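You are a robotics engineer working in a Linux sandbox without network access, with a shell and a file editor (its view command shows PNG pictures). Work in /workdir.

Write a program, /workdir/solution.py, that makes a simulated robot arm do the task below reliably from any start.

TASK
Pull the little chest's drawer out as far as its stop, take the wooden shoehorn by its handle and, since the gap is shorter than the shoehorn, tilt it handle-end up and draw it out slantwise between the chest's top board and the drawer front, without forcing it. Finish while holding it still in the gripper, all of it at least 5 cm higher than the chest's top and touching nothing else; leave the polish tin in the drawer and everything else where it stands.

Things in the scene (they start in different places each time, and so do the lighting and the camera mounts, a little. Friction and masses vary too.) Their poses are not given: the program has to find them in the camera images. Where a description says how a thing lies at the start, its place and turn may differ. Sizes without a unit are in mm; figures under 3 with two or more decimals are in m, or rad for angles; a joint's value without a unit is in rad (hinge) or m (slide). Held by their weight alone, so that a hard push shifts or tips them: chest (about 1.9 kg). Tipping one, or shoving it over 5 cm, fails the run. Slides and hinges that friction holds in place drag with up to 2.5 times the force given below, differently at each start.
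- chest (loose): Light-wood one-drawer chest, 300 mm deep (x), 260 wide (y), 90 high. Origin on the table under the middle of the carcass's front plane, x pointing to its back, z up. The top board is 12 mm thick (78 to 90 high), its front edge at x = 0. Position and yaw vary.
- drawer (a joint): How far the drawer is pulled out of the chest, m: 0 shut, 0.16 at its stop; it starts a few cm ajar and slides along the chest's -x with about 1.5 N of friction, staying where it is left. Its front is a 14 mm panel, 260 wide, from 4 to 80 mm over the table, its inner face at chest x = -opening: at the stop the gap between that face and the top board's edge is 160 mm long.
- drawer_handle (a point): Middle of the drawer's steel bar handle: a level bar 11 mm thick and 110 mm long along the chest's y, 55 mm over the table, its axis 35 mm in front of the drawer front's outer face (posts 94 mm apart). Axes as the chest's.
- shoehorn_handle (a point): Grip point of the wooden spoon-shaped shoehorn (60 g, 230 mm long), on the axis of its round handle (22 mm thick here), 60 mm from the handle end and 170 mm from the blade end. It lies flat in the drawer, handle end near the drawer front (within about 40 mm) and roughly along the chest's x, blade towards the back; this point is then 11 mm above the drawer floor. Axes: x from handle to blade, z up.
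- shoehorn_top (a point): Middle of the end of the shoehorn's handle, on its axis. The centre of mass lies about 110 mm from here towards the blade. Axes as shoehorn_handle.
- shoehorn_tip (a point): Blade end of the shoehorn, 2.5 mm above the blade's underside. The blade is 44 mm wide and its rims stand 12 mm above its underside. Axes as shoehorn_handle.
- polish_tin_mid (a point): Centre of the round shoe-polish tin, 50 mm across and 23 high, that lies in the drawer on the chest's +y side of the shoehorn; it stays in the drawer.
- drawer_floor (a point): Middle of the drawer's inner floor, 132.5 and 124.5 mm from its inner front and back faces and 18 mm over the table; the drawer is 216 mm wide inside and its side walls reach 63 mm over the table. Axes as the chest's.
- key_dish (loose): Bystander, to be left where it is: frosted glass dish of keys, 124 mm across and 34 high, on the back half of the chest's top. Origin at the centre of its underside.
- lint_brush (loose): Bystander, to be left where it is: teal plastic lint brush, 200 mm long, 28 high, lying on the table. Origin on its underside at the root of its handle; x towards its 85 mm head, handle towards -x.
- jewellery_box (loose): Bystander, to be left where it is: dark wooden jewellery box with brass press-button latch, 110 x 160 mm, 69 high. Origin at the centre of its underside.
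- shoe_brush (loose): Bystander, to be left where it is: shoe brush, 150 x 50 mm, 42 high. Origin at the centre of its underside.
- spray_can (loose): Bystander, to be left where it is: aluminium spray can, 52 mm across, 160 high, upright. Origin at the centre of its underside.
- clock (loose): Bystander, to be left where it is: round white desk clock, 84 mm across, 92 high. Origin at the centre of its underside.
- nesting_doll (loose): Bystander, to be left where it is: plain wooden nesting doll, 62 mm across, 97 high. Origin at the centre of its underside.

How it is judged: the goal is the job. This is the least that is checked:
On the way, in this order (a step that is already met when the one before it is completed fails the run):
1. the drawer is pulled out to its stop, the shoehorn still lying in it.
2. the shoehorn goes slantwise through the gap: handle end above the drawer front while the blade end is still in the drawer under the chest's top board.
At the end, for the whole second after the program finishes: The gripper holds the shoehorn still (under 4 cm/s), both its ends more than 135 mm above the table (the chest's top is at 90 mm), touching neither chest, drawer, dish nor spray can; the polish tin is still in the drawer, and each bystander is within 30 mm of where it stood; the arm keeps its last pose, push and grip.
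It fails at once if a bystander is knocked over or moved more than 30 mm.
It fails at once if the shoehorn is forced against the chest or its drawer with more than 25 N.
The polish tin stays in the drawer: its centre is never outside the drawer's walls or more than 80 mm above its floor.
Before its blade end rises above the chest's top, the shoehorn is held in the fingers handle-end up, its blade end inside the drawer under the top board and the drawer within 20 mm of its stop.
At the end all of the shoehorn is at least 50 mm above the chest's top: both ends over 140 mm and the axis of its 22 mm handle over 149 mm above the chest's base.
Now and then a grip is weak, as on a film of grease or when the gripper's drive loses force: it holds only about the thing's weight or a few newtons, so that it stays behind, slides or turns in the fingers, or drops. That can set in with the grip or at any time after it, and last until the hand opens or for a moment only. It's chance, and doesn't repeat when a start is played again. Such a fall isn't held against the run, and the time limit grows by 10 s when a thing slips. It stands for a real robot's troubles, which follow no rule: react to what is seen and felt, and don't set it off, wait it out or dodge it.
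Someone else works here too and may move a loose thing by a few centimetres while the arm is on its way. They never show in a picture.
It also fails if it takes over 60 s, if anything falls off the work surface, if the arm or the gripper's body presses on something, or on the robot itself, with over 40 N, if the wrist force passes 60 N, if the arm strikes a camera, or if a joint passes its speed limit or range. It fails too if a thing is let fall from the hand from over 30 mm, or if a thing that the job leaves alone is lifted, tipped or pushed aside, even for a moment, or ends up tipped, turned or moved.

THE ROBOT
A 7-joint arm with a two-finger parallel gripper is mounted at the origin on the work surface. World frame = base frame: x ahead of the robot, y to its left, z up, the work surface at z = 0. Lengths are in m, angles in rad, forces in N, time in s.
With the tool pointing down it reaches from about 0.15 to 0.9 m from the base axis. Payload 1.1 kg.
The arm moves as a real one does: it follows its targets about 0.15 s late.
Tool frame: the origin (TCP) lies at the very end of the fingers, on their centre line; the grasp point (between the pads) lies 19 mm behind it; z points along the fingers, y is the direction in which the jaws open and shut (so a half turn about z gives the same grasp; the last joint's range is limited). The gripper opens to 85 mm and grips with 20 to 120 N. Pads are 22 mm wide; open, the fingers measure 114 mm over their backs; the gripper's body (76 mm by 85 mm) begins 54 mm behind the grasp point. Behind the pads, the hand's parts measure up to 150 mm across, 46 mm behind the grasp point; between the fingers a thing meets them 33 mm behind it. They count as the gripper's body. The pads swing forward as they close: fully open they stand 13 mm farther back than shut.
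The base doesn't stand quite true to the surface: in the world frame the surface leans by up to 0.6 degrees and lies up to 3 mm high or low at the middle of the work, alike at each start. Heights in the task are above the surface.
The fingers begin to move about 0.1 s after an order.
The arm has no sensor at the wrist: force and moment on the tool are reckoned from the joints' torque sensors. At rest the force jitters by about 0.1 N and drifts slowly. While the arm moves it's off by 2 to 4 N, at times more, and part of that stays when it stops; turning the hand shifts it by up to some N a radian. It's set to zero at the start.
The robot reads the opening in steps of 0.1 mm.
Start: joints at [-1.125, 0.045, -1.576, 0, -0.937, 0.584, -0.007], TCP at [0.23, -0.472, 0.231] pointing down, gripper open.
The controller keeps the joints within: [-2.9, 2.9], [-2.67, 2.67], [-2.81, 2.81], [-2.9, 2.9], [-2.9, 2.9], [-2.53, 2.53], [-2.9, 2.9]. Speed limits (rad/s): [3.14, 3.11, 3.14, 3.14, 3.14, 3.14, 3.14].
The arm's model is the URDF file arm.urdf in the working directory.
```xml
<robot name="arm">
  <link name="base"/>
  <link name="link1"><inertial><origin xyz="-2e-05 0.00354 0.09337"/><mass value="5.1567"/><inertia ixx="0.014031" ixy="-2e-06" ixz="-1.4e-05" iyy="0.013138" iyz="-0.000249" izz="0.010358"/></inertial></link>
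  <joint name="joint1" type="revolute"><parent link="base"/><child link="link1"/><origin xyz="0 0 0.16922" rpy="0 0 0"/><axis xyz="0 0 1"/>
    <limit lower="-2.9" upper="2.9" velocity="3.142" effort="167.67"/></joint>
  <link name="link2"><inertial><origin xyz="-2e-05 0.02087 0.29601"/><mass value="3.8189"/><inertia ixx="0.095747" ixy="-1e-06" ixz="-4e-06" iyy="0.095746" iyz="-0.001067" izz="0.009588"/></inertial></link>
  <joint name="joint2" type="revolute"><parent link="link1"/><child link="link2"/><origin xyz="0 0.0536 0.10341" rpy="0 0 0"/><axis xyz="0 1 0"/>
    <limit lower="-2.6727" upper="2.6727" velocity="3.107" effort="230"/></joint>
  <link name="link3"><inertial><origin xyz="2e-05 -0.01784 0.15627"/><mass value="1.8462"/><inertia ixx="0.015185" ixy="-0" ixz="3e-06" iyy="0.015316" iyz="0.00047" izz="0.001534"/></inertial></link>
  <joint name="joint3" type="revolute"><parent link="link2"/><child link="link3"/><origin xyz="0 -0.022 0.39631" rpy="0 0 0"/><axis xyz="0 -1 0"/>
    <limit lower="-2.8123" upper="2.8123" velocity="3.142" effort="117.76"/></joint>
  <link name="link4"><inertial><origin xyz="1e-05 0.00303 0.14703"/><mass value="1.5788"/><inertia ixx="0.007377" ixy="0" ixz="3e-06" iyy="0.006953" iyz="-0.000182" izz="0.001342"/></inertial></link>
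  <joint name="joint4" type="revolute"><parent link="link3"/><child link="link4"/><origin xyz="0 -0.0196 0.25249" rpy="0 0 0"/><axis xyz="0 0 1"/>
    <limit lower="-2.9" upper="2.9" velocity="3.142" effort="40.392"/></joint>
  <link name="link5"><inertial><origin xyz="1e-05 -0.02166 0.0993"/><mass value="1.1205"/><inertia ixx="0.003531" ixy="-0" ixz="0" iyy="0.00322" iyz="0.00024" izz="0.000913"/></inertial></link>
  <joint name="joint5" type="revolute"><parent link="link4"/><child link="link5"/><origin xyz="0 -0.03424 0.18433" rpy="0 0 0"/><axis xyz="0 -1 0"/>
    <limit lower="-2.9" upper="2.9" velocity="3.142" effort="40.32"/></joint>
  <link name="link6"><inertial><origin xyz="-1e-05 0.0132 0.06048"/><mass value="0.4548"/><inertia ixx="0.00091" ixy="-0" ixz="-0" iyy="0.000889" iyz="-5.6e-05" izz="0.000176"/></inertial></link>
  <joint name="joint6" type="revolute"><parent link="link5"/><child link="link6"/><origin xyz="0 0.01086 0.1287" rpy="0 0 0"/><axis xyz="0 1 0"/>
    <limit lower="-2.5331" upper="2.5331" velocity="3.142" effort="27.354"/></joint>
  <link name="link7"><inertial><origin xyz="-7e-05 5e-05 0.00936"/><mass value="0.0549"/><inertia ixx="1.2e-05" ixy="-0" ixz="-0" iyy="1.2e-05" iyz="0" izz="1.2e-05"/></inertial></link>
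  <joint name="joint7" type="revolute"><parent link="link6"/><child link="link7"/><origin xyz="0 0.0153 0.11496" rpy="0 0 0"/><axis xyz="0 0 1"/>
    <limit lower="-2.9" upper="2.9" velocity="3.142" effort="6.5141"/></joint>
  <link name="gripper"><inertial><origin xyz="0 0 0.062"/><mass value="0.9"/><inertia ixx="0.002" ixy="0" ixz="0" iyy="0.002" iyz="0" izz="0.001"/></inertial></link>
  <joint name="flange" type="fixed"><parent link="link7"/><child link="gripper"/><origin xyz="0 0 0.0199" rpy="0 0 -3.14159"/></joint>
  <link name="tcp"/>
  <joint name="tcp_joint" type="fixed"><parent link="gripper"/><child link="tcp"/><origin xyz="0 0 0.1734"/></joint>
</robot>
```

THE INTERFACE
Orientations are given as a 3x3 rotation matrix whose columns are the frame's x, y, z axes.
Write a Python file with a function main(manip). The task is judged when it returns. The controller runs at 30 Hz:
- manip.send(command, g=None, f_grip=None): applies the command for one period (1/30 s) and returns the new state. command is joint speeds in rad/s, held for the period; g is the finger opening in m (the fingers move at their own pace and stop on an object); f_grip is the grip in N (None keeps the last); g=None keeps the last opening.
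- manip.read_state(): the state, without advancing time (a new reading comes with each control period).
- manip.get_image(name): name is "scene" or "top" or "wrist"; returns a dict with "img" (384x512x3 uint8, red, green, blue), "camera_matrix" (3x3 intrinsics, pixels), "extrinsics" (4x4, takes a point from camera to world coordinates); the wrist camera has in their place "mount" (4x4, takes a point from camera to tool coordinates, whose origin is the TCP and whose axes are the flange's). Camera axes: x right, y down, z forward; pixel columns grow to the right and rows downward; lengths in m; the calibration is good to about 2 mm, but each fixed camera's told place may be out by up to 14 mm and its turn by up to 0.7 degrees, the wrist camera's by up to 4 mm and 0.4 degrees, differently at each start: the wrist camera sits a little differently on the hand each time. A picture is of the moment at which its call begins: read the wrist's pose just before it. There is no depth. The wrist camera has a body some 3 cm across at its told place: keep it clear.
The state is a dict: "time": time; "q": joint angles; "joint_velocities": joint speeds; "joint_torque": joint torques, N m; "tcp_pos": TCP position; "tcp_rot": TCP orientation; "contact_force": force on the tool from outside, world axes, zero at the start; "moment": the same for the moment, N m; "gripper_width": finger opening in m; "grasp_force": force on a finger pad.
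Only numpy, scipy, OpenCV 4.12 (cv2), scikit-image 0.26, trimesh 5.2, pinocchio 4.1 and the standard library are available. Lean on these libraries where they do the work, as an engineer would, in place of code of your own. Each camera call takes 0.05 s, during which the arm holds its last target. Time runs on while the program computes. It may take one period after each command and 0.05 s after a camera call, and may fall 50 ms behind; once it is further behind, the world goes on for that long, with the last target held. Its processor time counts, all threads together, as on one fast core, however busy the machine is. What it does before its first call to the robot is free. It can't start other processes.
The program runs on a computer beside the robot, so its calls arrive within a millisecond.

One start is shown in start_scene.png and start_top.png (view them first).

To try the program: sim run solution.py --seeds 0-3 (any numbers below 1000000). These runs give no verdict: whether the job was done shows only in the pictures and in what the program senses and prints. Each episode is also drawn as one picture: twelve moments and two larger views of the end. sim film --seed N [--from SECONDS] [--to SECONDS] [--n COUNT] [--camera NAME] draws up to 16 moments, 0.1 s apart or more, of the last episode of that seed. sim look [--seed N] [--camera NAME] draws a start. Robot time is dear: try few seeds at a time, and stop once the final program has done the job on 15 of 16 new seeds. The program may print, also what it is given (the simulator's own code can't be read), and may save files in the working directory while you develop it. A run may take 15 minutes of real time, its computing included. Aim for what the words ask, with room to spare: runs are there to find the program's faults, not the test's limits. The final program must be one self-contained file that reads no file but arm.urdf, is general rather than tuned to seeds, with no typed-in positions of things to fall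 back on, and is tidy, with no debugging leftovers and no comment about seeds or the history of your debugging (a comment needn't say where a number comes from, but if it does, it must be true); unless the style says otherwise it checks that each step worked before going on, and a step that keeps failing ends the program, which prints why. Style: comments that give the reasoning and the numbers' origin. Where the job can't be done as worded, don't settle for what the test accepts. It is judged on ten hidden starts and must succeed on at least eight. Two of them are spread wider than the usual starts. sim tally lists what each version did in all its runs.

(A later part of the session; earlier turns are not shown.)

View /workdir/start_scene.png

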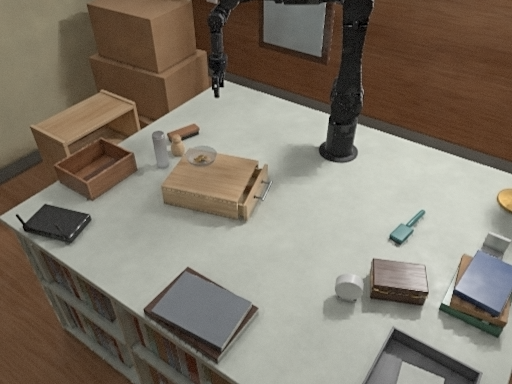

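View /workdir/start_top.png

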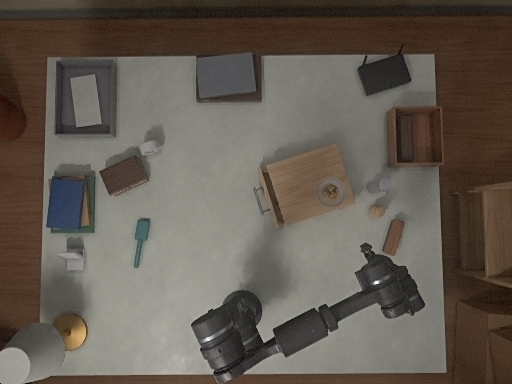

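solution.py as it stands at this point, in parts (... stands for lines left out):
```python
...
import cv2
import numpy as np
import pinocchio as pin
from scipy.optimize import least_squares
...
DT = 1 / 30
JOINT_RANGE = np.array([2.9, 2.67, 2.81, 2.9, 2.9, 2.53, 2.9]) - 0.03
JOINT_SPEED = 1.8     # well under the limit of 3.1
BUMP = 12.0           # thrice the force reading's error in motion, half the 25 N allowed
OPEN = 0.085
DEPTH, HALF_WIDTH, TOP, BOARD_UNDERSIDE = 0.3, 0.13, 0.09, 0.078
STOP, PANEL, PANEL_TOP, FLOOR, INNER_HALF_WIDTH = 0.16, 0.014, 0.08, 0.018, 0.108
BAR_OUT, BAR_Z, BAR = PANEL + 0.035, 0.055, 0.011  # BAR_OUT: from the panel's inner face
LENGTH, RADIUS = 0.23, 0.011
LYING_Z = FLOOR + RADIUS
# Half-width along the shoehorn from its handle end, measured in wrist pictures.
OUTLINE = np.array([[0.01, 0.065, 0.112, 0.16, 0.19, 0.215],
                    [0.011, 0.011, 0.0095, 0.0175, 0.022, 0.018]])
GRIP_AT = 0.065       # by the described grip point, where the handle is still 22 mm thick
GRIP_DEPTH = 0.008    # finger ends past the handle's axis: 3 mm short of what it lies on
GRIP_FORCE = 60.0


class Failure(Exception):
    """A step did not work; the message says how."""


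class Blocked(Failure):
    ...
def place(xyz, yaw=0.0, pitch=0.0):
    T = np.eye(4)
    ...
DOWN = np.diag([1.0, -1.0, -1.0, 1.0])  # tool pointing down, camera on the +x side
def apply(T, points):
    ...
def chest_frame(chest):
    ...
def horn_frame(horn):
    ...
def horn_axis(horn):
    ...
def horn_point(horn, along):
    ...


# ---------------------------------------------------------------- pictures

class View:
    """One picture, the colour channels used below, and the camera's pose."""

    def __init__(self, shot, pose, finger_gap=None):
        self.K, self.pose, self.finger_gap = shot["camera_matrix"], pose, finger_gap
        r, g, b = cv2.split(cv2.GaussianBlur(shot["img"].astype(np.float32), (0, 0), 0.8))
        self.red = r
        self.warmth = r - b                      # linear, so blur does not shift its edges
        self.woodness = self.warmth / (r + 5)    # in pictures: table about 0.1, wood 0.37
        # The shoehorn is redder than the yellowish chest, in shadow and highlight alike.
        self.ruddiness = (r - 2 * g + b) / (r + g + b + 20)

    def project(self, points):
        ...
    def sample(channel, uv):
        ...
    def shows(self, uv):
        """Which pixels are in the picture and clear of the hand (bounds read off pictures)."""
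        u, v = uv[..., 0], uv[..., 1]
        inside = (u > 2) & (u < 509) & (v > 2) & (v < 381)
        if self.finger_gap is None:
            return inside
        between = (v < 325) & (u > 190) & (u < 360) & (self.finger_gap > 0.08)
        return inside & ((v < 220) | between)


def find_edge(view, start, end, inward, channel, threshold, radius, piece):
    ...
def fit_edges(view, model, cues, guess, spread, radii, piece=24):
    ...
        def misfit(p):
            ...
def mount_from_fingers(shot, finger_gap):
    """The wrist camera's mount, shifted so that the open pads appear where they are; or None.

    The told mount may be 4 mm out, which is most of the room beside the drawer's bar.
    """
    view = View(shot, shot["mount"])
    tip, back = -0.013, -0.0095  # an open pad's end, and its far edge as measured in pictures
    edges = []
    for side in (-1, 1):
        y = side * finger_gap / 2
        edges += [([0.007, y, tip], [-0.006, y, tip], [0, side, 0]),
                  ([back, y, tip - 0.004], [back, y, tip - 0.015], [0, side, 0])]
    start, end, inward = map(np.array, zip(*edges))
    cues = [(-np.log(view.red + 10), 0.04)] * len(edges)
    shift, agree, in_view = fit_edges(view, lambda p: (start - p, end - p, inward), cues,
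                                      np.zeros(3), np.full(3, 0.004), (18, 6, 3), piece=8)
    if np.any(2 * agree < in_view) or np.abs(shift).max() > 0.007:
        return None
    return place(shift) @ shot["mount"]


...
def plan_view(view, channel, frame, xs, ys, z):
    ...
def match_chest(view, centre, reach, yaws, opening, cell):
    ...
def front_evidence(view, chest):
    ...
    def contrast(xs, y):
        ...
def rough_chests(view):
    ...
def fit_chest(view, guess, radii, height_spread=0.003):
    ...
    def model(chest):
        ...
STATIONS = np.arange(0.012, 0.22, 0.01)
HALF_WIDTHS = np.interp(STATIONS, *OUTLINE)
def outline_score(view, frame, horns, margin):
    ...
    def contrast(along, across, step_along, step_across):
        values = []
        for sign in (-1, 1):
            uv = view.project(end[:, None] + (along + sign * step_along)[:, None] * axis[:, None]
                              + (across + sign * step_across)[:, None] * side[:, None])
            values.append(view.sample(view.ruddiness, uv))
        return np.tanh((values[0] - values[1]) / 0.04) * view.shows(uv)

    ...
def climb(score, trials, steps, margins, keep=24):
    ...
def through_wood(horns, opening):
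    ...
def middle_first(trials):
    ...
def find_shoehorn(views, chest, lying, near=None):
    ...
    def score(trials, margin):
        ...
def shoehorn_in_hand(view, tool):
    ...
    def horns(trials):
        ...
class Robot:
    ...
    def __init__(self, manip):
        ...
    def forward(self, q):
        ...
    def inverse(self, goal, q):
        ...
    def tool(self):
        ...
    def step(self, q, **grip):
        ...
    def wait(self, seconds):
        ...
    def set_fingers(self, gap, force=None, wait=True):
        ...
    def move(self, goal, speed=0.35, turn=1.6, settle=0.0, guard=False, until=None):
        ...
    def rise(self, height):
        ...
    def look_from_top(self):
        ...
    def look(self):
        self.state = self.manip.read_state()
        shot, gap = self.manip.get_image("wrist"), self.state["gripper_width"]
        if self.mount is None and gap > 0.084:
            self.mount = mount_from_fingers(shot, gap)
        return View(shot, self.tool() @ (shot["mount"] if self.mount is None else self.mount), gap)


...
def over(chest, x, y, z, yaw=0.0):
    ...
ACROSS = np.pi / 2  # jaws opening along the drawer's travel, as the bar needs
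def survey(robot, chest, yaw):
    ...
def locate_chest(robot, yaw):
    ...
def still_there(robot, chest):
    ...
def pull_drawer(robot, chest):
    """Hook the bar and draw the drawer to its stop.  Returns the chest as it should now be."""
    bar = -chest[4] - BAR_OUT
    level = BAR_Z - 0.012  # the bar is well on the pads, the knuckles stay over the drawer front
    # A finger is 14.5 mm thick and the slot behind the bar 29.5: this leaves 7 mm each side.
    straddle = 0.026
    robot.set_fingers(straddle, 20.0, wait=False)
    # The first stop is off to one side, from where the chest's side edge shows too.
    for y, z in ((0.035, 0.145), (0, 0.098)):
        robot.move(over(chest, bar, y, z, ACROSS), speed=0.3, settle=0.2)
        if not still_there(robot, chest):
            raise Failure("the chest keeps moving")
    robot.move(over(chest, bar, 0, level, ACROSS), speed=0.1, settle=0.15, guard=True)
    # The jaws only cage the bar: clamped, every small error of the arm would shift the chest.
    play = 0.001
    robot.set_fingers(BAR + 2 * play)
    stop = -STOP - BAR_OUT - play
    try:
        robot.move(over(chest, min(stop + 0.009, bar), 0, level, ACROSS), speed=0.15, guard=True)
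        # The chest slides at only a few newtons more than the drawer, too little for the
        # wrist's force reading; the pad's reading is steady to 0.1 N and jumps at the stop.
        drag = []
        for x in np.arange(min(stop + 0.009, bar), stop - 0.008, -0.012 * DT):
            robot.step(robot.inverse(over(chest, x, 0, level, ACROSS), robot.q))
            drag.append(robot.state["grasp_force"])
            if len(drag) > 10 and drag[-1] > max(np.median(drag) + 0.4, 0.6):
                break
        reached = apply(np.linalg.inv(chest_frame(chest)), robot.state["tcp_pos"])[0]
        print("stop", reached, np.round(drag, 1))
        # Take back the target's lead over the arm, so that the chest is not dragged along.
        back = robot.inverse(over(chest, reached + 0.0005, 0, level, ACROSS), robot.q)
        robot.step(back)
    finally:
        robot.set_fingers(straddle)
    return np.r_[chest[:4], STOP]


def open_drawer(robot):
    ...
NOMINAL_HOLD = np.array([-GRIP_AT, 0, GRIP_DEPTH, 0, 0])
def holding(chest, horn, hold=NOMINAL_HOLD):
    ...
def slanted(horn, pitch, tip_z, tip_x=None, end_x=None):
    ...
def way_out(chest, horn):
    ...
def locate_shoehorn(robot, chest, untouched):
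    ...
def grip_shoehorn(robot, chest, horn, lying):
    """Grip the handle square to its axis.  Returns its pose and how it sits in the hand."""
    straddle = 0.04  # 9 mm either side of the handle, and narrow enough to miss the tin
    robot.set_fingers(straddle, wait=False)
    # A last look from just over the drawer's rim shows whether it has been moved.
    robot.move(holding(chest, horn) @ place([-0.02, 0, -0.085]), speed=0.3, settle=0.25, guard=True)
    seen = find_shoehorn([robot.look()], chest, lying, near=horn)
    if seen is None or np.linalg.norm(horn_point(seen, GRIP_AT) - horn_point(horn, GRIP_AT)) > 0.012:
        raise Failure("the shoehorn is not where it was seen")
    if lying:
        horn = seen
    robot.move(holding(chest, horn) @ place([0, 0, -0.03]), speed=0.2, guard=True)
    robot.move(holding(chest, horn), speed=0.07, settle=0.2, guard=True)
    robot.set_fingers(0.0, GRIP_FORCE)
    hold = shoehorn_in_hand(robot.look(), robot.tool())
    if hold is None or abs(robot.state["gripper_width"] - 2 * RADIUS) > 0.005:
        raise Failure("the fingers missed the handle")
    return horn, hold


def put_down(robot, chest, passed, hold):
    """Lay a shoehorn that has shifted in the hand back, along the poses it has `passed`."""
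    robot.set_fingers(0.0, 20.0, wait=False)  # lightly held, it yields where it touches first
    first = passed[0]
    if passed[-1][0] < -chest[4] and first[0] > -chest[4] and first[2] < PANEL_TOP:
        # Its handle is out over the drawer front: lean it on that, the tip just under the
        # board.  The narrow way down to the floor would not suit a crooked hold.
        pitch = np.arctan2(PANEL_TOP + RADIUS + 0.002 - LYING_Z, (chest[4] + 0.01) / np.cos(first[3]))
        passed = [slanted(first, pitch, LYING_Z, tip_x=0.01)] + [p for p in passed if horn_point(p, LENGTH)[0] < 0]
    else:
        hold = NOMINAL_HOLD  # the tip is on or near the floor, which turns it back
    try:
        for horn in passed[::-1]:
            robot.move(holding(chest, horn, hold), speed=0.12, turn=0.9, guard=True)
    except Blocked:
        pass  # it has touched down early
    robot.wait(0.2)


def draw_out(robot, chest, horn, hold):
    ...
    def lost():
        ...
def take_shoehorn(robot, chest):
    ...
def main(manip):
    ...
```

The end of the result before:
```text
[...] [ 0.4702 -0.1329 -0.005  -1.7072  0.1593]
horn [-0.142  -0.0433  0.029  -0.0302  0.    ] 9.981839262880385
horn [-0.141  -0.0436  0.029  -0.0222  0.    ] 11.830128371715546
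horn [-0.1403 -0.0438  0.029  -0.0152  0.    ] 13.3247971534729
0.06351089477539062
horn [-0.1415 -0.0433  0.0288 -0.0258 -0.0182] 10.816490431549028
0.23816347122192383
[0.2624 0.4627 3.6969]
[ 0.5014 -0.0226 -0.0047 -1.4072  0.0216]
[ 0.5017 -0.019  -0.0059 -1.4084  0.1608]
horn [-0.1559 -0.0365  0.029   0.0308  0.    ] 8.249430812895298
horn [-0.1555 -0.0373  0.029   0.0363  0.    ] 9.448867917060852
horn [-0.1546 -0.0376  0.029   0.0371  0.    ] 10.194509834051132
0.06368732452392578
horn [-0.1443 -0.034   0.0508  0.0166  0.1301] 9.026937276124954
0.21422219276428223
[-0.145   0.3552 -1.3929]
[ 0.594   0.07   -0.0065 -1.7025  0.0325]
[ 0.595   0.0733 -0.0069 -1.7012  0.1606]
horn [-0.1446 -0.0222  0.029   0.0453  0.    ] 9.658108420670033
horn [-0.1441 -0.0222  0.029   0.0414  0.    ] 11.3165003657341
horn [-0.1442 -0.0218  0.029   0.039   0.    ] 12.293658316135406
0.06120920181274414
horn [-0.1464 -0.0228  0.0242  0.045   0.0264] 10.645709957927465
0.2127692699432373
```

```bash
cd /workdir; mkdir -p dev/log; cat > dev/wrap.py <<'E'
import sys;sys.path.insert(0,'.')
import solution as S, numpy as np, pickle, time
np.set_printoptions(precision=4,suppress=True,linewidth=170)
class Log:
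    def __init__(s,m): s.m=m;s.V=[];s.S=[];s.hook=None
    def read_state(s): return s.m.read_state()
    def send(s,v,**k):
        if s.hook: k=s.hook(k)
        st=s.m.send(v,**k);s.S.append(st);return st
    def get_image(s,n):
        st=s.m.read_state();d=s.m.get_image(n);s.V.append(dict(d,state=st,name=n));return d
def run(m,hook=None):
    L=Log(m);L.hook=hook and hook(L)
    try: S.main(L)
    finally:
        f=f'dev/log/{int(time.time()*10)%10**7}.pkl';pickle.dump((L.V,L.S),open(f,'wb'));print(f)
def main(m): run(m)
E
cat > dev/touch.py <<'E'
import sys;sys.path.insert(0,'dev')
from wrap import *
orig=S.take_shoehorn
def take(r,c):
    r.set_fingers(0.0,20.0);r.move(S.over(c,.035,0,.098),settle=.6);Z=[];f0=r.state['contact_force'][2]
    for z in np.arange(.098,.08,-.0002):
        r.step(r.inverse(S.over(c,.035,0,z),r.q));Z.append(((r.state['tcp_pos'][2]-c[2])*1000,r.state['contact_force'][2]-f0))
        if Z[-1][1]>8:break
    print('touch',np.round(Z[-14:],1).T);r.rise(.15);orig(r,S.survey(r,c,0.0))
S.take_shoehorn=take
E
sim run dev/touch.py --seeds 5-6
```

```text
seed 5: ran (58.51 s, 0.81 s of it while the program computed)
  peaks (forces smoothed over 0.04 s; joint_speed as a share of its limit): {'wrist_N': 28.68, 'joint_speed': 0.4}
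  printed:
    survey [ 0.456   0.132   0.     -1.5708  0.03  ] [ 0.4596  0.1447 -0.0063 -1.5872  0.0207]
    check [ 0.4594  0.1456 -0.0063 -1.5848  0.0195]
    check [ 0.4596  0.1421 -0.0063 -1.5854  0.0228]
    stop -0.2096646712575334 [1.1 1.1 1.1 1.1 1.1 1.1 1.1 1.1 1.1 1.1 1.1 1.1 1.1 1.1 1.1 1.1 1.1 1.1 1.1 1.1 1.1 1.1 1.1 1.1 1.1 2.1]
    survey [ 0.4595  0.1367  0.     -1.5872  0.16  ] [ 0.4592  0.1452 -0.007  -1.5935  0.1603]
    touch [[97.  96.8 96.6 96.4 96.2 96.1 95.8 95.6 95.4 95.2 95.1 94.9 94.7 94.6]
     [ 0.7  1.2  1.   0.8  1.   2.4  2.1  2.8  2.9  2.7  2.6  1.9  5.   8.2]]
    survey [ 0.4591  0.1372  0.     -1.5935  0.1603] [ 0.4592  0.1452 -0.007  -1.5924  0.1599]
    horn [-0.1542 -0.0307  0.029  -0.0442  0.    ] 8.170190210454166
    horn [-0.1486 -0.0319  0.029  -0.035   0.    ] 7.961424827575684
    hand [ 0.0694  0.0001  0.2278 -0.0001 -0.0196] 4.4683942794799805
    trying again: the hand bumped into something
    survey [ 0.4624  0.133   0.     -1.636   0.1599] [ 0.4617  0.1446 -0.0069 -1.6085  0.16  ]
    horn [-0.1506 -0.0351  0.0377 -0.0394  0.093 ] 9.182162094395608
    horn [-0.1455 -0.0372  0.0182 -0.0224 -0.0013] 9.107062339782715
    trying again: the shoehorn is not where it was seen
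    survey [ 0.4614  0.1366  0.     -1.6085  0.16  ] [ 0.4617  0.1448 -0.007  -1.6084  0.1599]
    horn [-0.1512 -0.0357  0.0353 -0.0355  0.08  ] 8.89640255086124
    horn [-0.147  -0.0372  0.029  -0.0192  0.    ] 8.433128356933594
    hand [ 0.0701  0.005   0.3942 -0.     -0.0262] 4.451399326324463
    trying again: the hand bumped into something
    survey [ 0.4647  0.1325  0.     -1.652   0.1599] [ 0.4643  0.1439 -0.0069 -1.6254  0.1597]
    horn [-0.15   -0.0419  0.0372 -0.0074  0.0897] 8.32316641556099
    horn [-0.1445 -0.0431  0.029   0.0053  0.    ] 8.113258361816406
    hand [ 0.0718 -0.0003  0.4423 -0.0003 -0.0328] 4.0161213874816895
    trying again: the hand bumped into something
    survey [ 0.4671  0.1316  0.     -1.669   0.1597] [ 0.4675  0.1433 -0.007  -1.6456  0.1599]
    horn [-0.1501 -0.0476  0.0371  0.001   0.0889] 8.701808717101812
    horn [-0.1448 -0.0494  0.029   0.0243  0.    ] 8.169614791870117
    hand [ 0.0676  0.0082  0.6097 -0.0004 -0.0381] 4.265071868896484
    trying again: the hand bumped into something
    survey [ 0.4701  0.1309  0.     -1.6893  0.1599] [ 0.4701  0.1425 -0.0069 -1.6636  0.1597]
    stopped: the shoehorn could not be taken out (the hand bumped into something)
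    dev/log/2184978.pkl
seed 6: ran (50.86 s, 0.06 s of it while the program computed)
  peaks (forces smoothed over 0.04 s; joint_speed as a share of its limit): {'wrist_N': 25.22, 'joint_speed': 0.41}
  printed:
    survey [ 0.6325  0.1318  0.     -1.6144  0.03  ] [ 0.6327  0.1305 -0.0071 -1.6104  0.0354]
    check [ 0.6332  0.1285 -0.0071 -1.6081  0.0373]
    check [ 0.6326  0.1279 -0.0071 -1.6063  0.0375]
    stop -0.20895515592166708 [1.1 1.1 1.1 1.1 1.1 1.1 1.1 1.1 1.1 1.1 1.1 1.1 1.1 1.1 1.1 1.1 1.1 1.1 1.1 1.1 1.1 1.1 1.1 1.1 3. ]
    survey [ 0.6327  0.1225  0.     -1.5668  0.16  ] [ 0.6337  0.1302 -0.0077 -1.6133  0.1604]
    touch [[95.7 95.6 95.4 95.2 95.  94.8 94.6 94.3 94.3 94.4 94.4 94.3 94.3 94.3]
     [-1.  -1.3 -1.3 -0.6 -0.6 -1.  -0.6  0.7  3.7  3.4  3.5  3.7  7.1  8.8]]
    survey [ 0.6334  0.1223  0.     -1.6133  0.1604] [ 0.6337  0.1301 -0.0077 -1.6131  0.1605]
    horn [-0.142  -0.0609  0.029   0.0437  0.    ] 6.382959732785821
    horn [-0.1334 -0.0592  0.029   0.0364  0.    ] 7.872696876525879
    hand [ 0.0604  0.0203  0.4786 -0.0001 -0.0121] 2.9192821979522705
    trying again: the fingers missed the handle
    survey [ 0.6334  0.1221  0.     -1.6131  0.1605] [ 0.6356  0.1299 -0.0077 -1.6242  0.1602]
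    horn [-0.1405 -0.0638  0.029   0.0536  0.    ] 6.690061759203672
    horn [-0.1319 -0.0631  0.029   0.0554  0.    ] 7.453042507171631
    hand [ 0.0623  0.0149  0.2848  0.     -0.0117] 2.833087205886841
    trying again: the fingers missed the handle
    survey [ 0.6355  0.1219  0.     -1.5805  0.1602] [ 0.6377  0.1294 -0.0078 -1.6371  0.1601]
    horn [-0.1418 -0.0682  0.029   0.0687  0.    ] 6.873951103538275
    horn [-0.1324 -0.0669  0.029   0.0711  0.    ] 7.892590522766113
    hand [ 0.066   0.0156  0.4987 -0.0003 -0.015 ] 2.5459728240966797
    trying again: the fingers missed the handle
    survey [ 0.6375  0.1214  0.     -1.5934  0.1601] [ 0.6382  0.129  -0.0077 -1.6423  0.1601]
    horn [-0.1414 -0.0723  0.029   0.0899  0.    ] 6.887134245596826
    horn [-0.1327 -0.0708  0.029   0.0889  0.    ] 7.832280158996582
    hand [ 0.0617  0.017   0.4117 -0.0006 -0.0031] 2.4659783840179443
    trying again: the fingers missed the handle
    survey [ 0.6339  0.1211  0.     -1.5986  0.1601] [ 0.6376  0.1292 -0.0077 -1.6405  0.1597]
    horn [-0.0747  0.2455  0.029   0.0781  0.    ] 6.561645984649658
    horn [-0.0572  0.2541  0.029   0.1131  0.    ] 3.67110538482666
    trying again: the shoehorn is not where it was seen
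    survey [ 0.637   0.1212  0.     -1.6405  0.1597] [ 0.6376  0.1291 -0.0077 -1.6408  0.1601]
    stopped: the shoehorn could not be taken out (the shoehorn is not where it was seen)
    dev/log/2184845.pkl
seed 5 drawn, picture: /workdir/pics/film_8_5.png
seed 6 drawn, picture: /workdir/pics/film_8_6.png
2 run
```

```bash
cd /workdir; cat > dev/show.py <<'E'
import sys,pickle,cv2,numpy as np
V,S=pickle.load(open(sys.argv[1],'rb'));idx=list(map(int,sys.argv[2:])) or range(len(V))
ims=[]
for i in idx:
    im=V[i]['img'][...,::-1].copy();cv2.putText(im,f"{i} t={V[i]['state']['time']:.1f}",(5,18),0,.6,(0,255,0),2);ims.append(im)
while len(ims)%4: ims.append(ims[0]*0)
cv2.imwrite('m.png',np.vstack([np.hstack(ims[i:i+4]) for i in range(0,len(ims),4)]))
E
python3 - <<'E'
import pickle,cv2,numpy as np
R=[];R2=[]
for f in ['2184978','2184845']:
    V,S=pickle.load(open(f'dev/log/{f}.pkl','rb'))
    R.append(np.hstack([V[i]['img'][...,::-1] for i in (7,8,9,10)]))
    o=[]
    for i in (7,8,9,10):
        r,g,b=cv2.split(cv2.GaussianBlur(V[i]['img'].astype(np.float32),(0,0),.8));h=(r-2*g+b)/(r+g+b+20)
        o.append(cv2.applyColorMap(np.clip((h+.08)/.16*255,0,255).astype(np.uint8),cv2.COLORMAP_JET))
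    R.append(np.hstack(o))
    t=V[9]['state']['time']
    for s in S:
        if t-2.2<s['time']<t+.9 and round(s['time']*30)%3==0: print(round(s['time'],2),(s['tcp_pos']*1000).round(1),s['contact_force'].round(1),round(s['gripper_width']*1000,1),round(s['grasp_force'],1))
cv2.imwrite('m.png',np.vstack(R))
E
```

View /workdir/m.png

```text
20.1 [430.  255.3 100.5] [ 2.2 -0.7 -0.4] 40.0 0.0
22.4 [427.7 230.2  15.1] [-0.3  0.7 27. ] 20.0 67.0
22.5 [428.4 229.7  15.3] [ 0.9 -0.3  5.3] 20.1 49.4
22.6 [427.9 229.1  15.6] [ 1.4 -1.2 -0.2] 21.8 4.1
22.7 [427.5 229.2  15.2] [3.  0.  3.3] 21.9 5.8
22.8 [427.7 229.5  15.3] [ 0.7 -0.7  9. ] 21.2 22.4
22.9 [427.7 229.4  15.2] [ 1.2 -1.4  8. ] 21.2 22.5
23.0 [427.7 229.5  15.2] [ 1.  -1.2  8.5] 21.2 22.7
23.1 [427.7 229.4  15.2] [ 0.8 -1.1  9.8] 21.2 23.3
20.5 [580.1 229.6 100. ] [-0.6 -1.9  1. ] 40.0 0.0
22.7 [580.2 201.7  14.4] [-3.2 -0.5 22.8] 19.8 65.4
22.8 [581.  201.8  14.3] [ 5.7 -3.6  8.4] 23.4 3.6
22.9 [581.8 202.   14.2] [-0.4 -0.6  0.7] 38.2 0.0
23.0 [581.8 202.   14.1] [-0.5 -0.9  1.1] 40.0 0.0
23.1 [581.7 202.   14.2] [-0.4 -1.   1. ] 40.0 0.0
23.2 [581.7 202.   14.1] [-0.3 -1.   1.2] 40.0 0.0
23.3 [580.3 201.5  14. ] [ 0.1 -2.3 -0.2] 40.0 0.0
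23.4 [576.2 200.1  17.2] [ 0.5 -0.5 -0.2] 40.0 0.0
23.5 [576.1 200.1  29.9] [-2.5 -1.5 -1.5] 40.0 0.0
```

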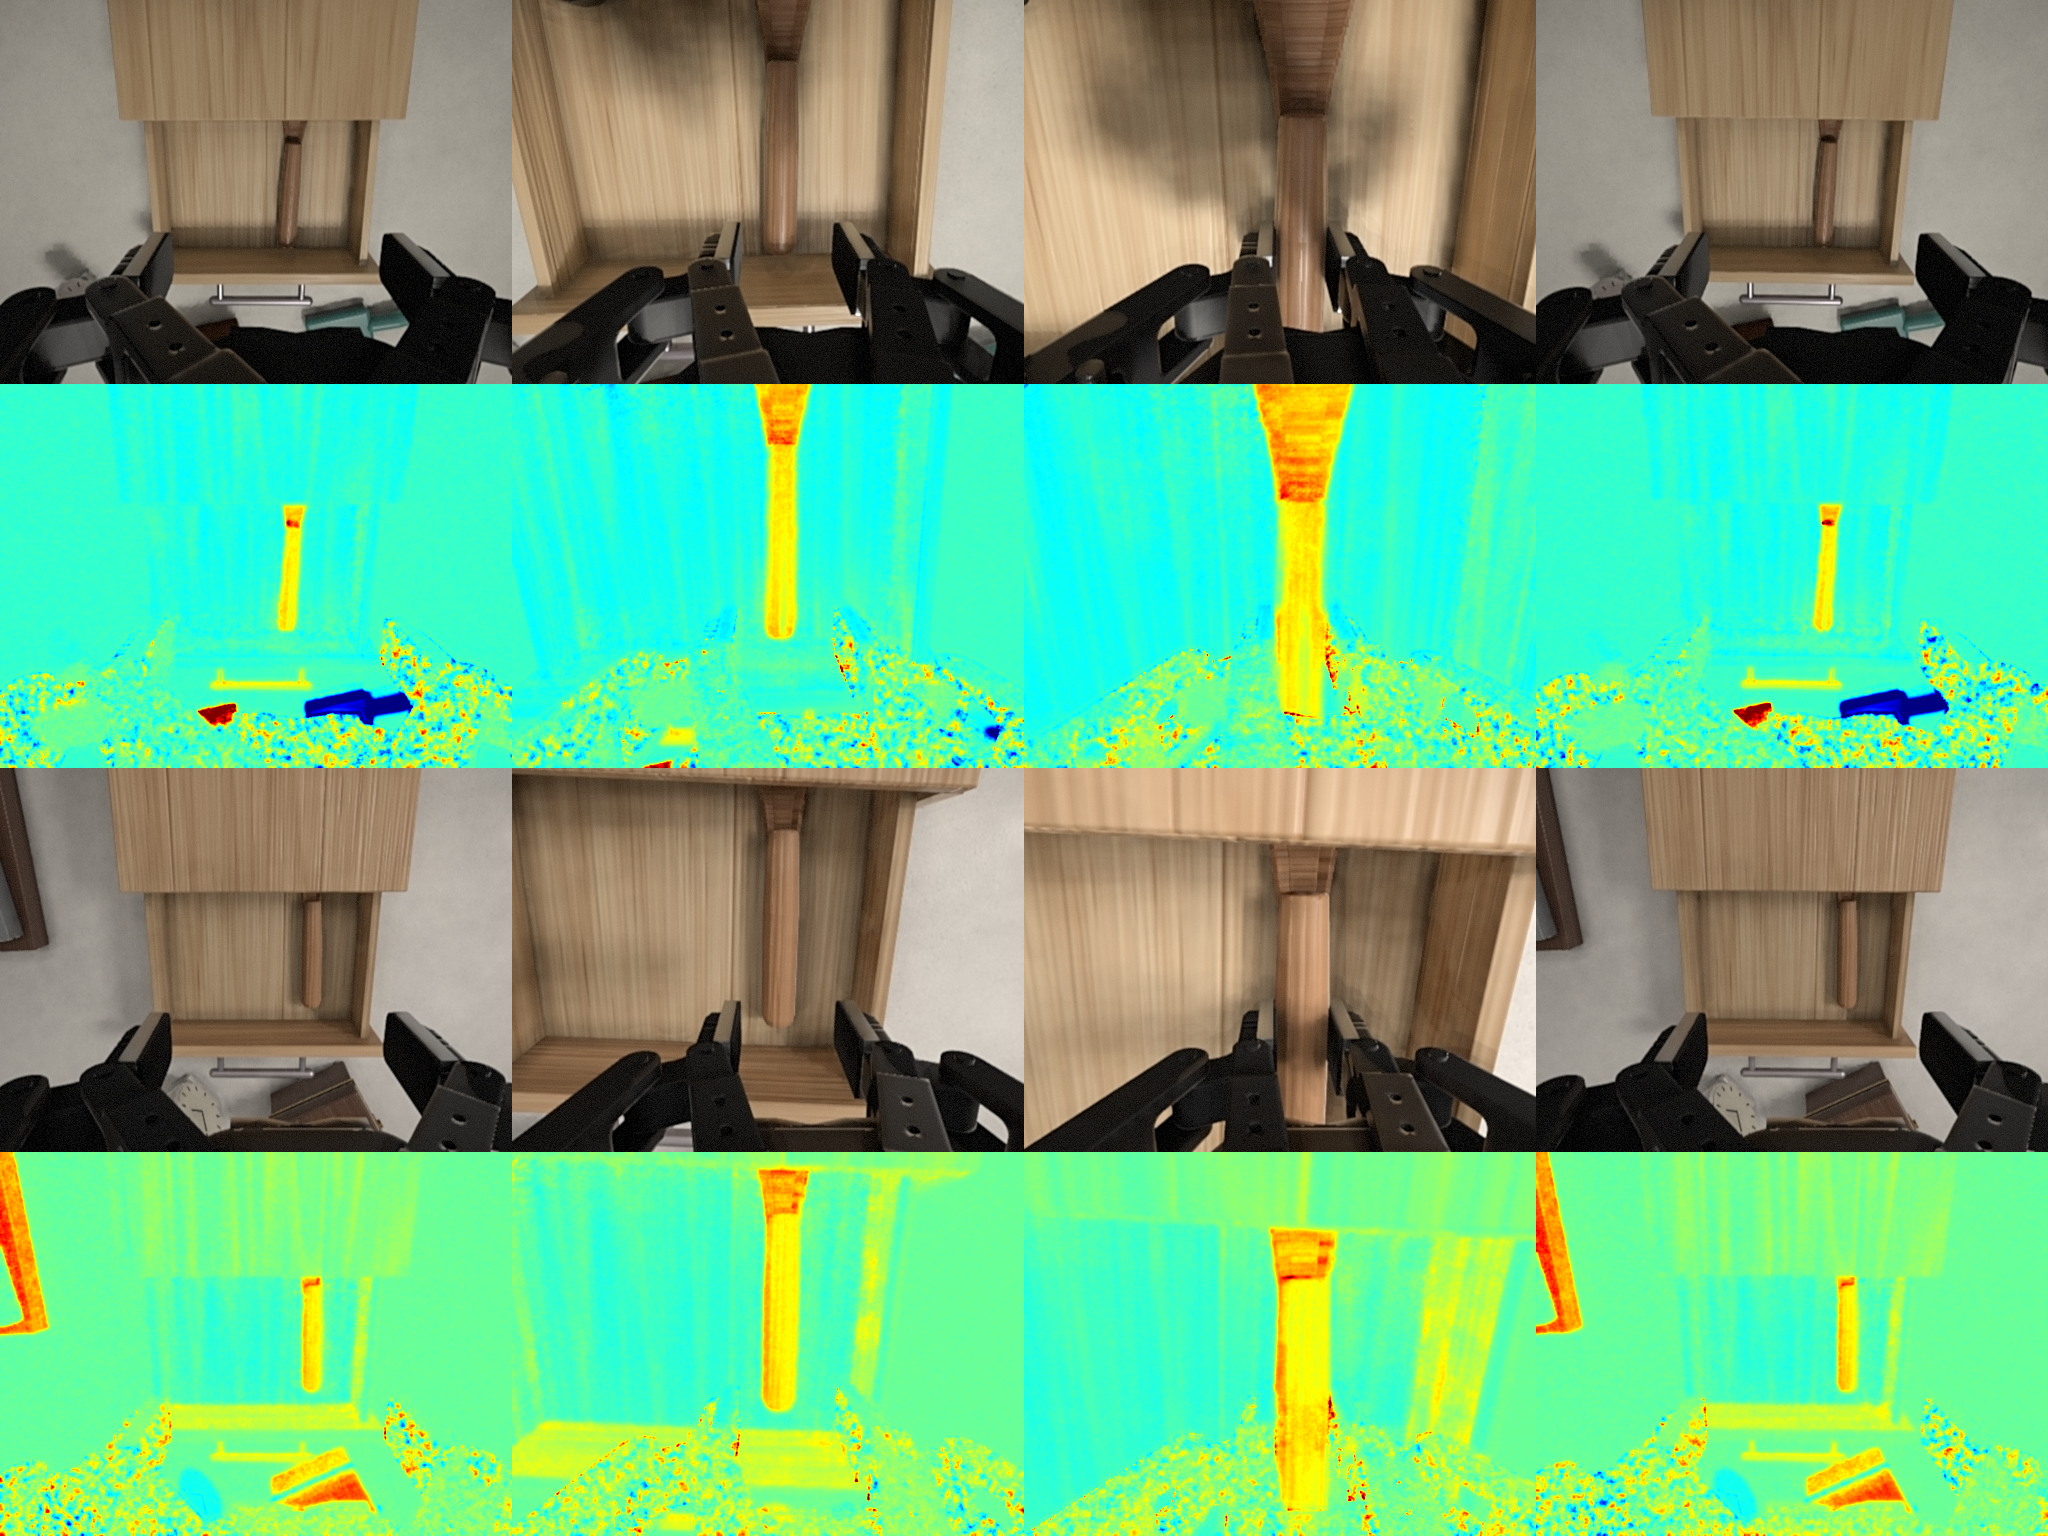

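```bash
cd /workdir; python3 - <<'E'
s=open('solution.py').read()
def rep(a,b):
    global s
    assert s.count(a)==1,a
    s=s.replace(a,b)
rep('''    def __init__(self, shot, pose, finger_gap=None):
        self.K, self.pose, self.finger_gap = shot["camera_matrix"], pose, finger_gap
''','''    def __init__(self, shot, pose, tool=None, finger_gap=0.0):
        self.K, self.pose, self.pads = shot["camera_matrix"], pose, None
        if tool is not None:
            # The pads' near inner corners; they swing 13 mm back as they open.
            z = -0.013 * (finger_gap / OPEN) ** 2
            self.pads = self.project(apply(tool, [[0.011, s * finger_gap / 2, z] for s in (-1, 1)]))
''')
rep('''        """Which pixels are in the picture and clear of the hand (bounds read off pictures)."""''','''        """Which pixels are in the picture and clear of the hand."""''')
rep('''        if self.finger_gap is None:
            return inside
        between = (v < 325) & (u > 190) & (u < 360) & (self.finger_gap > 0.08)
        return inside & ((v < 220) | between)
''','''        if self.pads is None:
            return inside
        (left, top), (right, _) = self.pads
        return inside & ((v < top) | ((v < top + 85) & (u > left + 8) & (u < right - 8)))
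''')
rep('''        return View(shot, self.tool() @ (shot["mount"] if self.mount is None else self.mount), gap)''','''        mount = shot["mount"] if self.mount is None else self.mount
        return View(shot, self.tool() @ mount, self.tool(), gap)''')
rep('''    tip, back = -0.013, -0.0095  # an open pad's end, and its far edge as measured in pictures
''','''    # Where an open pad's end and far edge appear to be: these values make heights agree
    # with a touch on the chest's top, and views at right angles agree with each other.
    tip, back = -0.0175, -0.0095
''')
rep("np.abs(shift).max() > 0.007","np.abs(shift).max() > 0.008")
rep("np.zeros(3), np.full(3, 0.004), (18, 6, 3), piece=8)","np.zeros(3), np.full(3, 0.004), (20, 6, 3), piece=8)")
rep("/ 0.04) * view.shows","/ 0.025) * view.shows")
rep('''    robot.set_fingers(0.0, GRIP_FORCE)
''','''    # Squeezing drives the pads forward, and the handle into the floor with about 0.4 of the
    # grip: so close gently, ease off the floor, and only then grip firmly.
    robot.set_fingers(0.0, LIGHT_GRIP)
    robot.move(place([0, 0, 0.002]) @ holding(chest, horn))
    robot.set_fingers(0.0, FIRM_GRIP)
''')
rep("GRIP_FORCE = 60.0","LIGHT_GRIP, FIRM_GRIP = 20.0, 45.0")
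s=s.replace("GRIP_FORCE","FIRM_GRIP").replace("20.0, wait=False","LIGHT_GRIP, wait=False")
open('solution.py','w').write(s)
E
cat > dev/t4.py <<'E'
import sys;sys.path.insert(0,'.')
from solution import *
import pickle,glob,time
np.set_printoptions(precision=4,suppress=True,linewidth=150)
D=[pickle.load(open(f,'rb'))[2] for f in sorted(glob.glob('dev/[vw]_*.pkl'))]+[pickle.load(open(f,'rb'))[0][0] for f in sorted(glob.glob('dev/log/*.pkl'))]
for d in D:
    M=mount_from_fingers(d,d['state']['gripper_width']);print(None if M is None else (M-d['mount'])[:3,3]*1000)
E
python3 dev/t4.py
```

```text
[ 2.2572  3.1755 -2.1875]
[ 2.4228 -0.687  -1.2686]
[ 3.4675  0.0789 -2.8088]
[ 0.2664  0.4637 -0.8098]
[-0.1501  0.3538 -5.8994]
[ 0.7237 -0.8394  0.3085]
[-2.2523 -0.3897 -3.9544]
```

```bash
cd /workdir; cat > dev/data.py <<'E'
import sys;sys.path.insert(0,'dev')
from wrap import *
o=S.shoehorn_in_hand
def sih(v,t): o(v,t);return S.NOMINAL_HOLD
S.shoehorn_in_hand=sih
def take(r,c):
    h,l=S.locate_shoehorn(r,c,True);h,hold=S.grip_shoehorn(r,c,h,l);S.draw_out(r,c,h,hold)
    r.manip.get_image('scene');g=r.state['gripper_width']
    for i in range(60):
        g+=.0001 if r.state['grasp_force']>1.5 or i<1 else .00002
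        r.step(r.q,g=g,f_grip=20);r.wait(.067)
        print(len(r.manip.V),round(g*1000,2),round(r.state['gripper_width']*1000,1),round(r.state['grasp_force'],1),end=' | ')
        if r.state['grasp_force']<6: r.look();r.manip.get_image('scene')
        if r.state['grasp_force']==0: break
    r.wait(.5);c=S.survey(r,c,0.0);print(S.locate_shoehorn(r,c,False))
S.take_shoehorn=take
E
sim run dev/data.py --seeds 7-8
```

```text
seed 7: ran (29.97 s, 0.23 s of it while the program computed)
  peaks (forces smoothed over 0.04 s; joint_speed as a share of its limit): {'wrist_N': 9.15, 'joint_speed': 0.4}
  printed:
    survey [ 0.4762  0.124   0.     -1.6144  0.03  ] [ 0.478   0.1296 -0.001  -1.6166  0.0267]
    check [ 0.4793  0.1294 -0.001  -1.6167  0.0279]
    check [ 0.4779  0.1292 -0.001  -1.6155  0.0281]
    stop -0.2105022270838298 [0.8 0.8 0.8 0.8 0.8 0.8 0.8 0.8 0.8 0.9 0.8 0.8 0.8 0.8 0.8 0.8 0.8 0.8 0.8 0.8 0.8 0.8 0.8 0.8 0.8 0.8 0.8 1.7]
    survey [ 0.4778  0.1256  0.     -1.6166  0.16  ] [ 0.4786  0.1307 -0.0027 -1.6159  0.1618]
    horn [-0.1483 -0.059   0.029   0.0343  0.    ] 10.232656601816416
    horn [-0.1471 -0.0569  0.029   0.0232  0.    ] 13.020535945892334
    hand [ 0.0541  0.0134  0.7505  0.0005 -0.052 ] 7.892205715179443
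    hand [ 0.0547  0.0143  0.7127  0.0003 -0.0428] 6.8226447105407715
    18.6833 0.020139 43.99352252483368 [-0.5146 -2.509   0.4323]
    hand [ 0.0531  0.0148  0.8081  0.0004 -0.0527] 7.314253704622388
    19.4 0.020139 43.996402323246 [ 0.1833 -2.8595 -1.1911]
    hand [ 0.0568  0.0118  0.5987  0.0013 -0.0483] 7.681851387023926
    20.05 0.020139 43.99909347295761 [ 0.1823 -1.8318 -0.3272]
    hand [ 0.0567  0.0119  0.5882  0.0004 -0.0339] 7.487665176391602
    20.7333 0.020139 44.00114983320236 [-0.5651 -3.7954  1.0739]
    hand [ 0.0576  0.01    0.5726  0.0007 -0.0381] 7.712919235229492
    21.2833 0.020139 44.00103271007538 [ 0.0999 -2.2227  0.7257]
    hand [ 0.0518  0.0189  0.8166  0.001  -0.0567] 8.340096570551395
    22.4 0.020139 44.000998735427856 [ 1.8428 -2.1046 -0.1783]
    hand [ 0.0552  0.0151  0.6285  0.0014 -0.0517] 8.227843284606934
    22.95 0.020139 44.00017887353897 [ 0.8727 -1.9877 -0.7205]
    17 20.24 20.1 44.0 | 17 20.34 20.1 44.0 | 17 20.44 20.4 34.4 | 17 20.54 20.6 31.9 | 17 20.64 20.7 29.6 | 17 20.74 20.7 27.3 | 17 20.84 20.9 25.0 | 17 20.94 20.9 22.8 | 17 21.04 21.0 20.5 | 17 21.14 21.2 18.4 | 17 21.24 21.2 16.3 | 17 21.34 21.3 14.2 | 17 21.44 21.3 12.2 | 17 21.54 21.5 10.3 | 17 21.64 21.6 8.4 | 17 21.74 21.6 6.7 | 17 21.84 21.8 5.0 | 19 21.94 21.9 3.5 | 21 22.04 21.9 2.1 | 23 22.14 22.1 0.9 | 25 22.16 22.2 0.0 | 27 22.18 22.2 0.0 | survey [ 0.4783  0.1227  0.     -1.6159  0.1618] [ 0.4785  0.1304 -0.0028 -1.6132  0.1619]
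    horn [-0.155  -0.1033  0.0682  1.5987  0.0887] 6.756991885602474
    (array([-0.155 , -0.1033,  0.0682,  1.5987,  0.0887]), False)
    done after 28.4 s: the shoehorn is held clear of the chest
    dev/log/2186276.pkl
seed 8: ran (29.45 s, 0.22 s of it while the program computed)
  peaks (forces smoothed over 0.04 s; joint_speed as a share of its limit): {'wrist_N': 9.37, 'joint_speed': 0.38}
  printed:
    survey [ 0.5274  0.0194  0.     -1.2654  0.03  ] [ 0.5307  0.0144 -0.0011 -1.2849  0.0372]
    check [ 0.5317  0.0086 -0.0011 -1.2839  0.0439]
    check [ 0.5311  0.013  -0.0011 -1.2821  0.0392]
    stop -0.21284333104089243 [1.4 1.4 1.5 1.5 1.5 1.5 1.5 1.5 1.5 1.5 1.5 1.5 1.5 1.5 1.5 1.5 1.5 1.5 1.5 1.5 1.5 1.5 1.5 1.5 1.5 1.5 1.5 1.5 1.5 1.5 1.5 1.5 1.5 1.5 3.4]
    survey [ 0.5307  0.0144  0.     -1.2849  0.16  ] [ 0.5283  0.0182 -0.002  -1.2862  0.1605]
    horn [-0.1395 -0.0309  0.029  -0.03    0.    ] 12.140357475727797
    horn [-0.1373 -0.03    0.029  -0.0376  0.    ] 14.884444296360016
    hand [ 0.0577  0.01    0.5851 -0.0009 -0.0257] 6.061244964599609
    hand [ 0.0554  0.0152  0.6656 -0.001  -0.0286] 6.911012172698975
    18.4167 0.020139 43.97318512201309 [-0.395   2.5988 -1.7829]
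    hand [ 0.0554  0.0152  0.4418 -0.0003 -0.0275] 7.592309951782227
    19.1333 0.020139 43.99485111236572 [-1.1699  0.702  -2.0327]
    hand [ 0.0597  0.0057  0.3232 -0.0013 -0.008 ] 7.1206583976745605
    19.7833 0.020139 43.99529188871384 [-0.9951  2.384  -1.3382]
    hand [ 0.0568  0.0136  0.4094 -0.0008 -0.0153] 7.171751976013184
    20.4667 0.020139 43.998580276966095 [-0.0334  0.8636 -2.9343]
    hand [ 0.0563  0.0147  0.533  -0.0007 -0.0211] 7.508361339569092
    21.0167 0.020139 43.99849981069565 [-0.5943  1.403  -3.0649]
    hand [ 0.0595  0.0096  0.3412 -0.0008 -0.0097] 6.670742511749268
    22.1333 0.020139 43.99832457304001 [-2.6281  0.5285 -2.0349]
    hand [ 0.059   0.0079  0.4461 -0.0013 -0.0097] 7.217977046966553
    22.6833 0.020139 43.99836391210556 [-0.3604  1.642  -3.3225]
    17 20.24 20.1 44.0 | 17 20.34 20.1 44.0 | 17 20.44 20.4 34.3 | 17 20.54 20.6 31.8 | 17 20.64 20.7 29.5 | 17 20.74 20.7 27.2 | 17 20.84 20.9 24.9 | 17 20.94 20.9 22.7 | 17 21.04 21.0 20.5 | 17 21.14 21.2 18.3 | 17 21.24 21.2 16.2 | 17 21.34 21.3 14.2 | 17 21.44 21.3 12.2 | 17 21.54 21.5 10.3 | 17 21.64 21.6 8.4 | 17 21.74 21.6 6.6 | 17 21.84 21.8 5.0 | 19 21.94 21.9 3.5 | 21 22.04 21.9 2.1 | 23 22.14 22.1 0.8 | 25 22.16 22.2 0.0 | survey [ 0.5294  0.0144  0.     -1.2862  0.1605] [ 0.5283  0.018  -0.0021 -1.2874  0.1603]
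    horn [-0.2072 -0.0034  0.0294 -2.9801  0.1261] 6.744461119174957
    (array([-0.2072, -0.0034,  0.0294, -2.9801,  0.1261]), False)
    done after 27.9 s: the shoehorn is held clear of the chest
    dev/log/2186294.pkl
seed 7 drawn, picture: /workdir/pics/film_10_7.png
seed 8 drawn, picture: /workdir/pics/film_10_8.png
2 run
```

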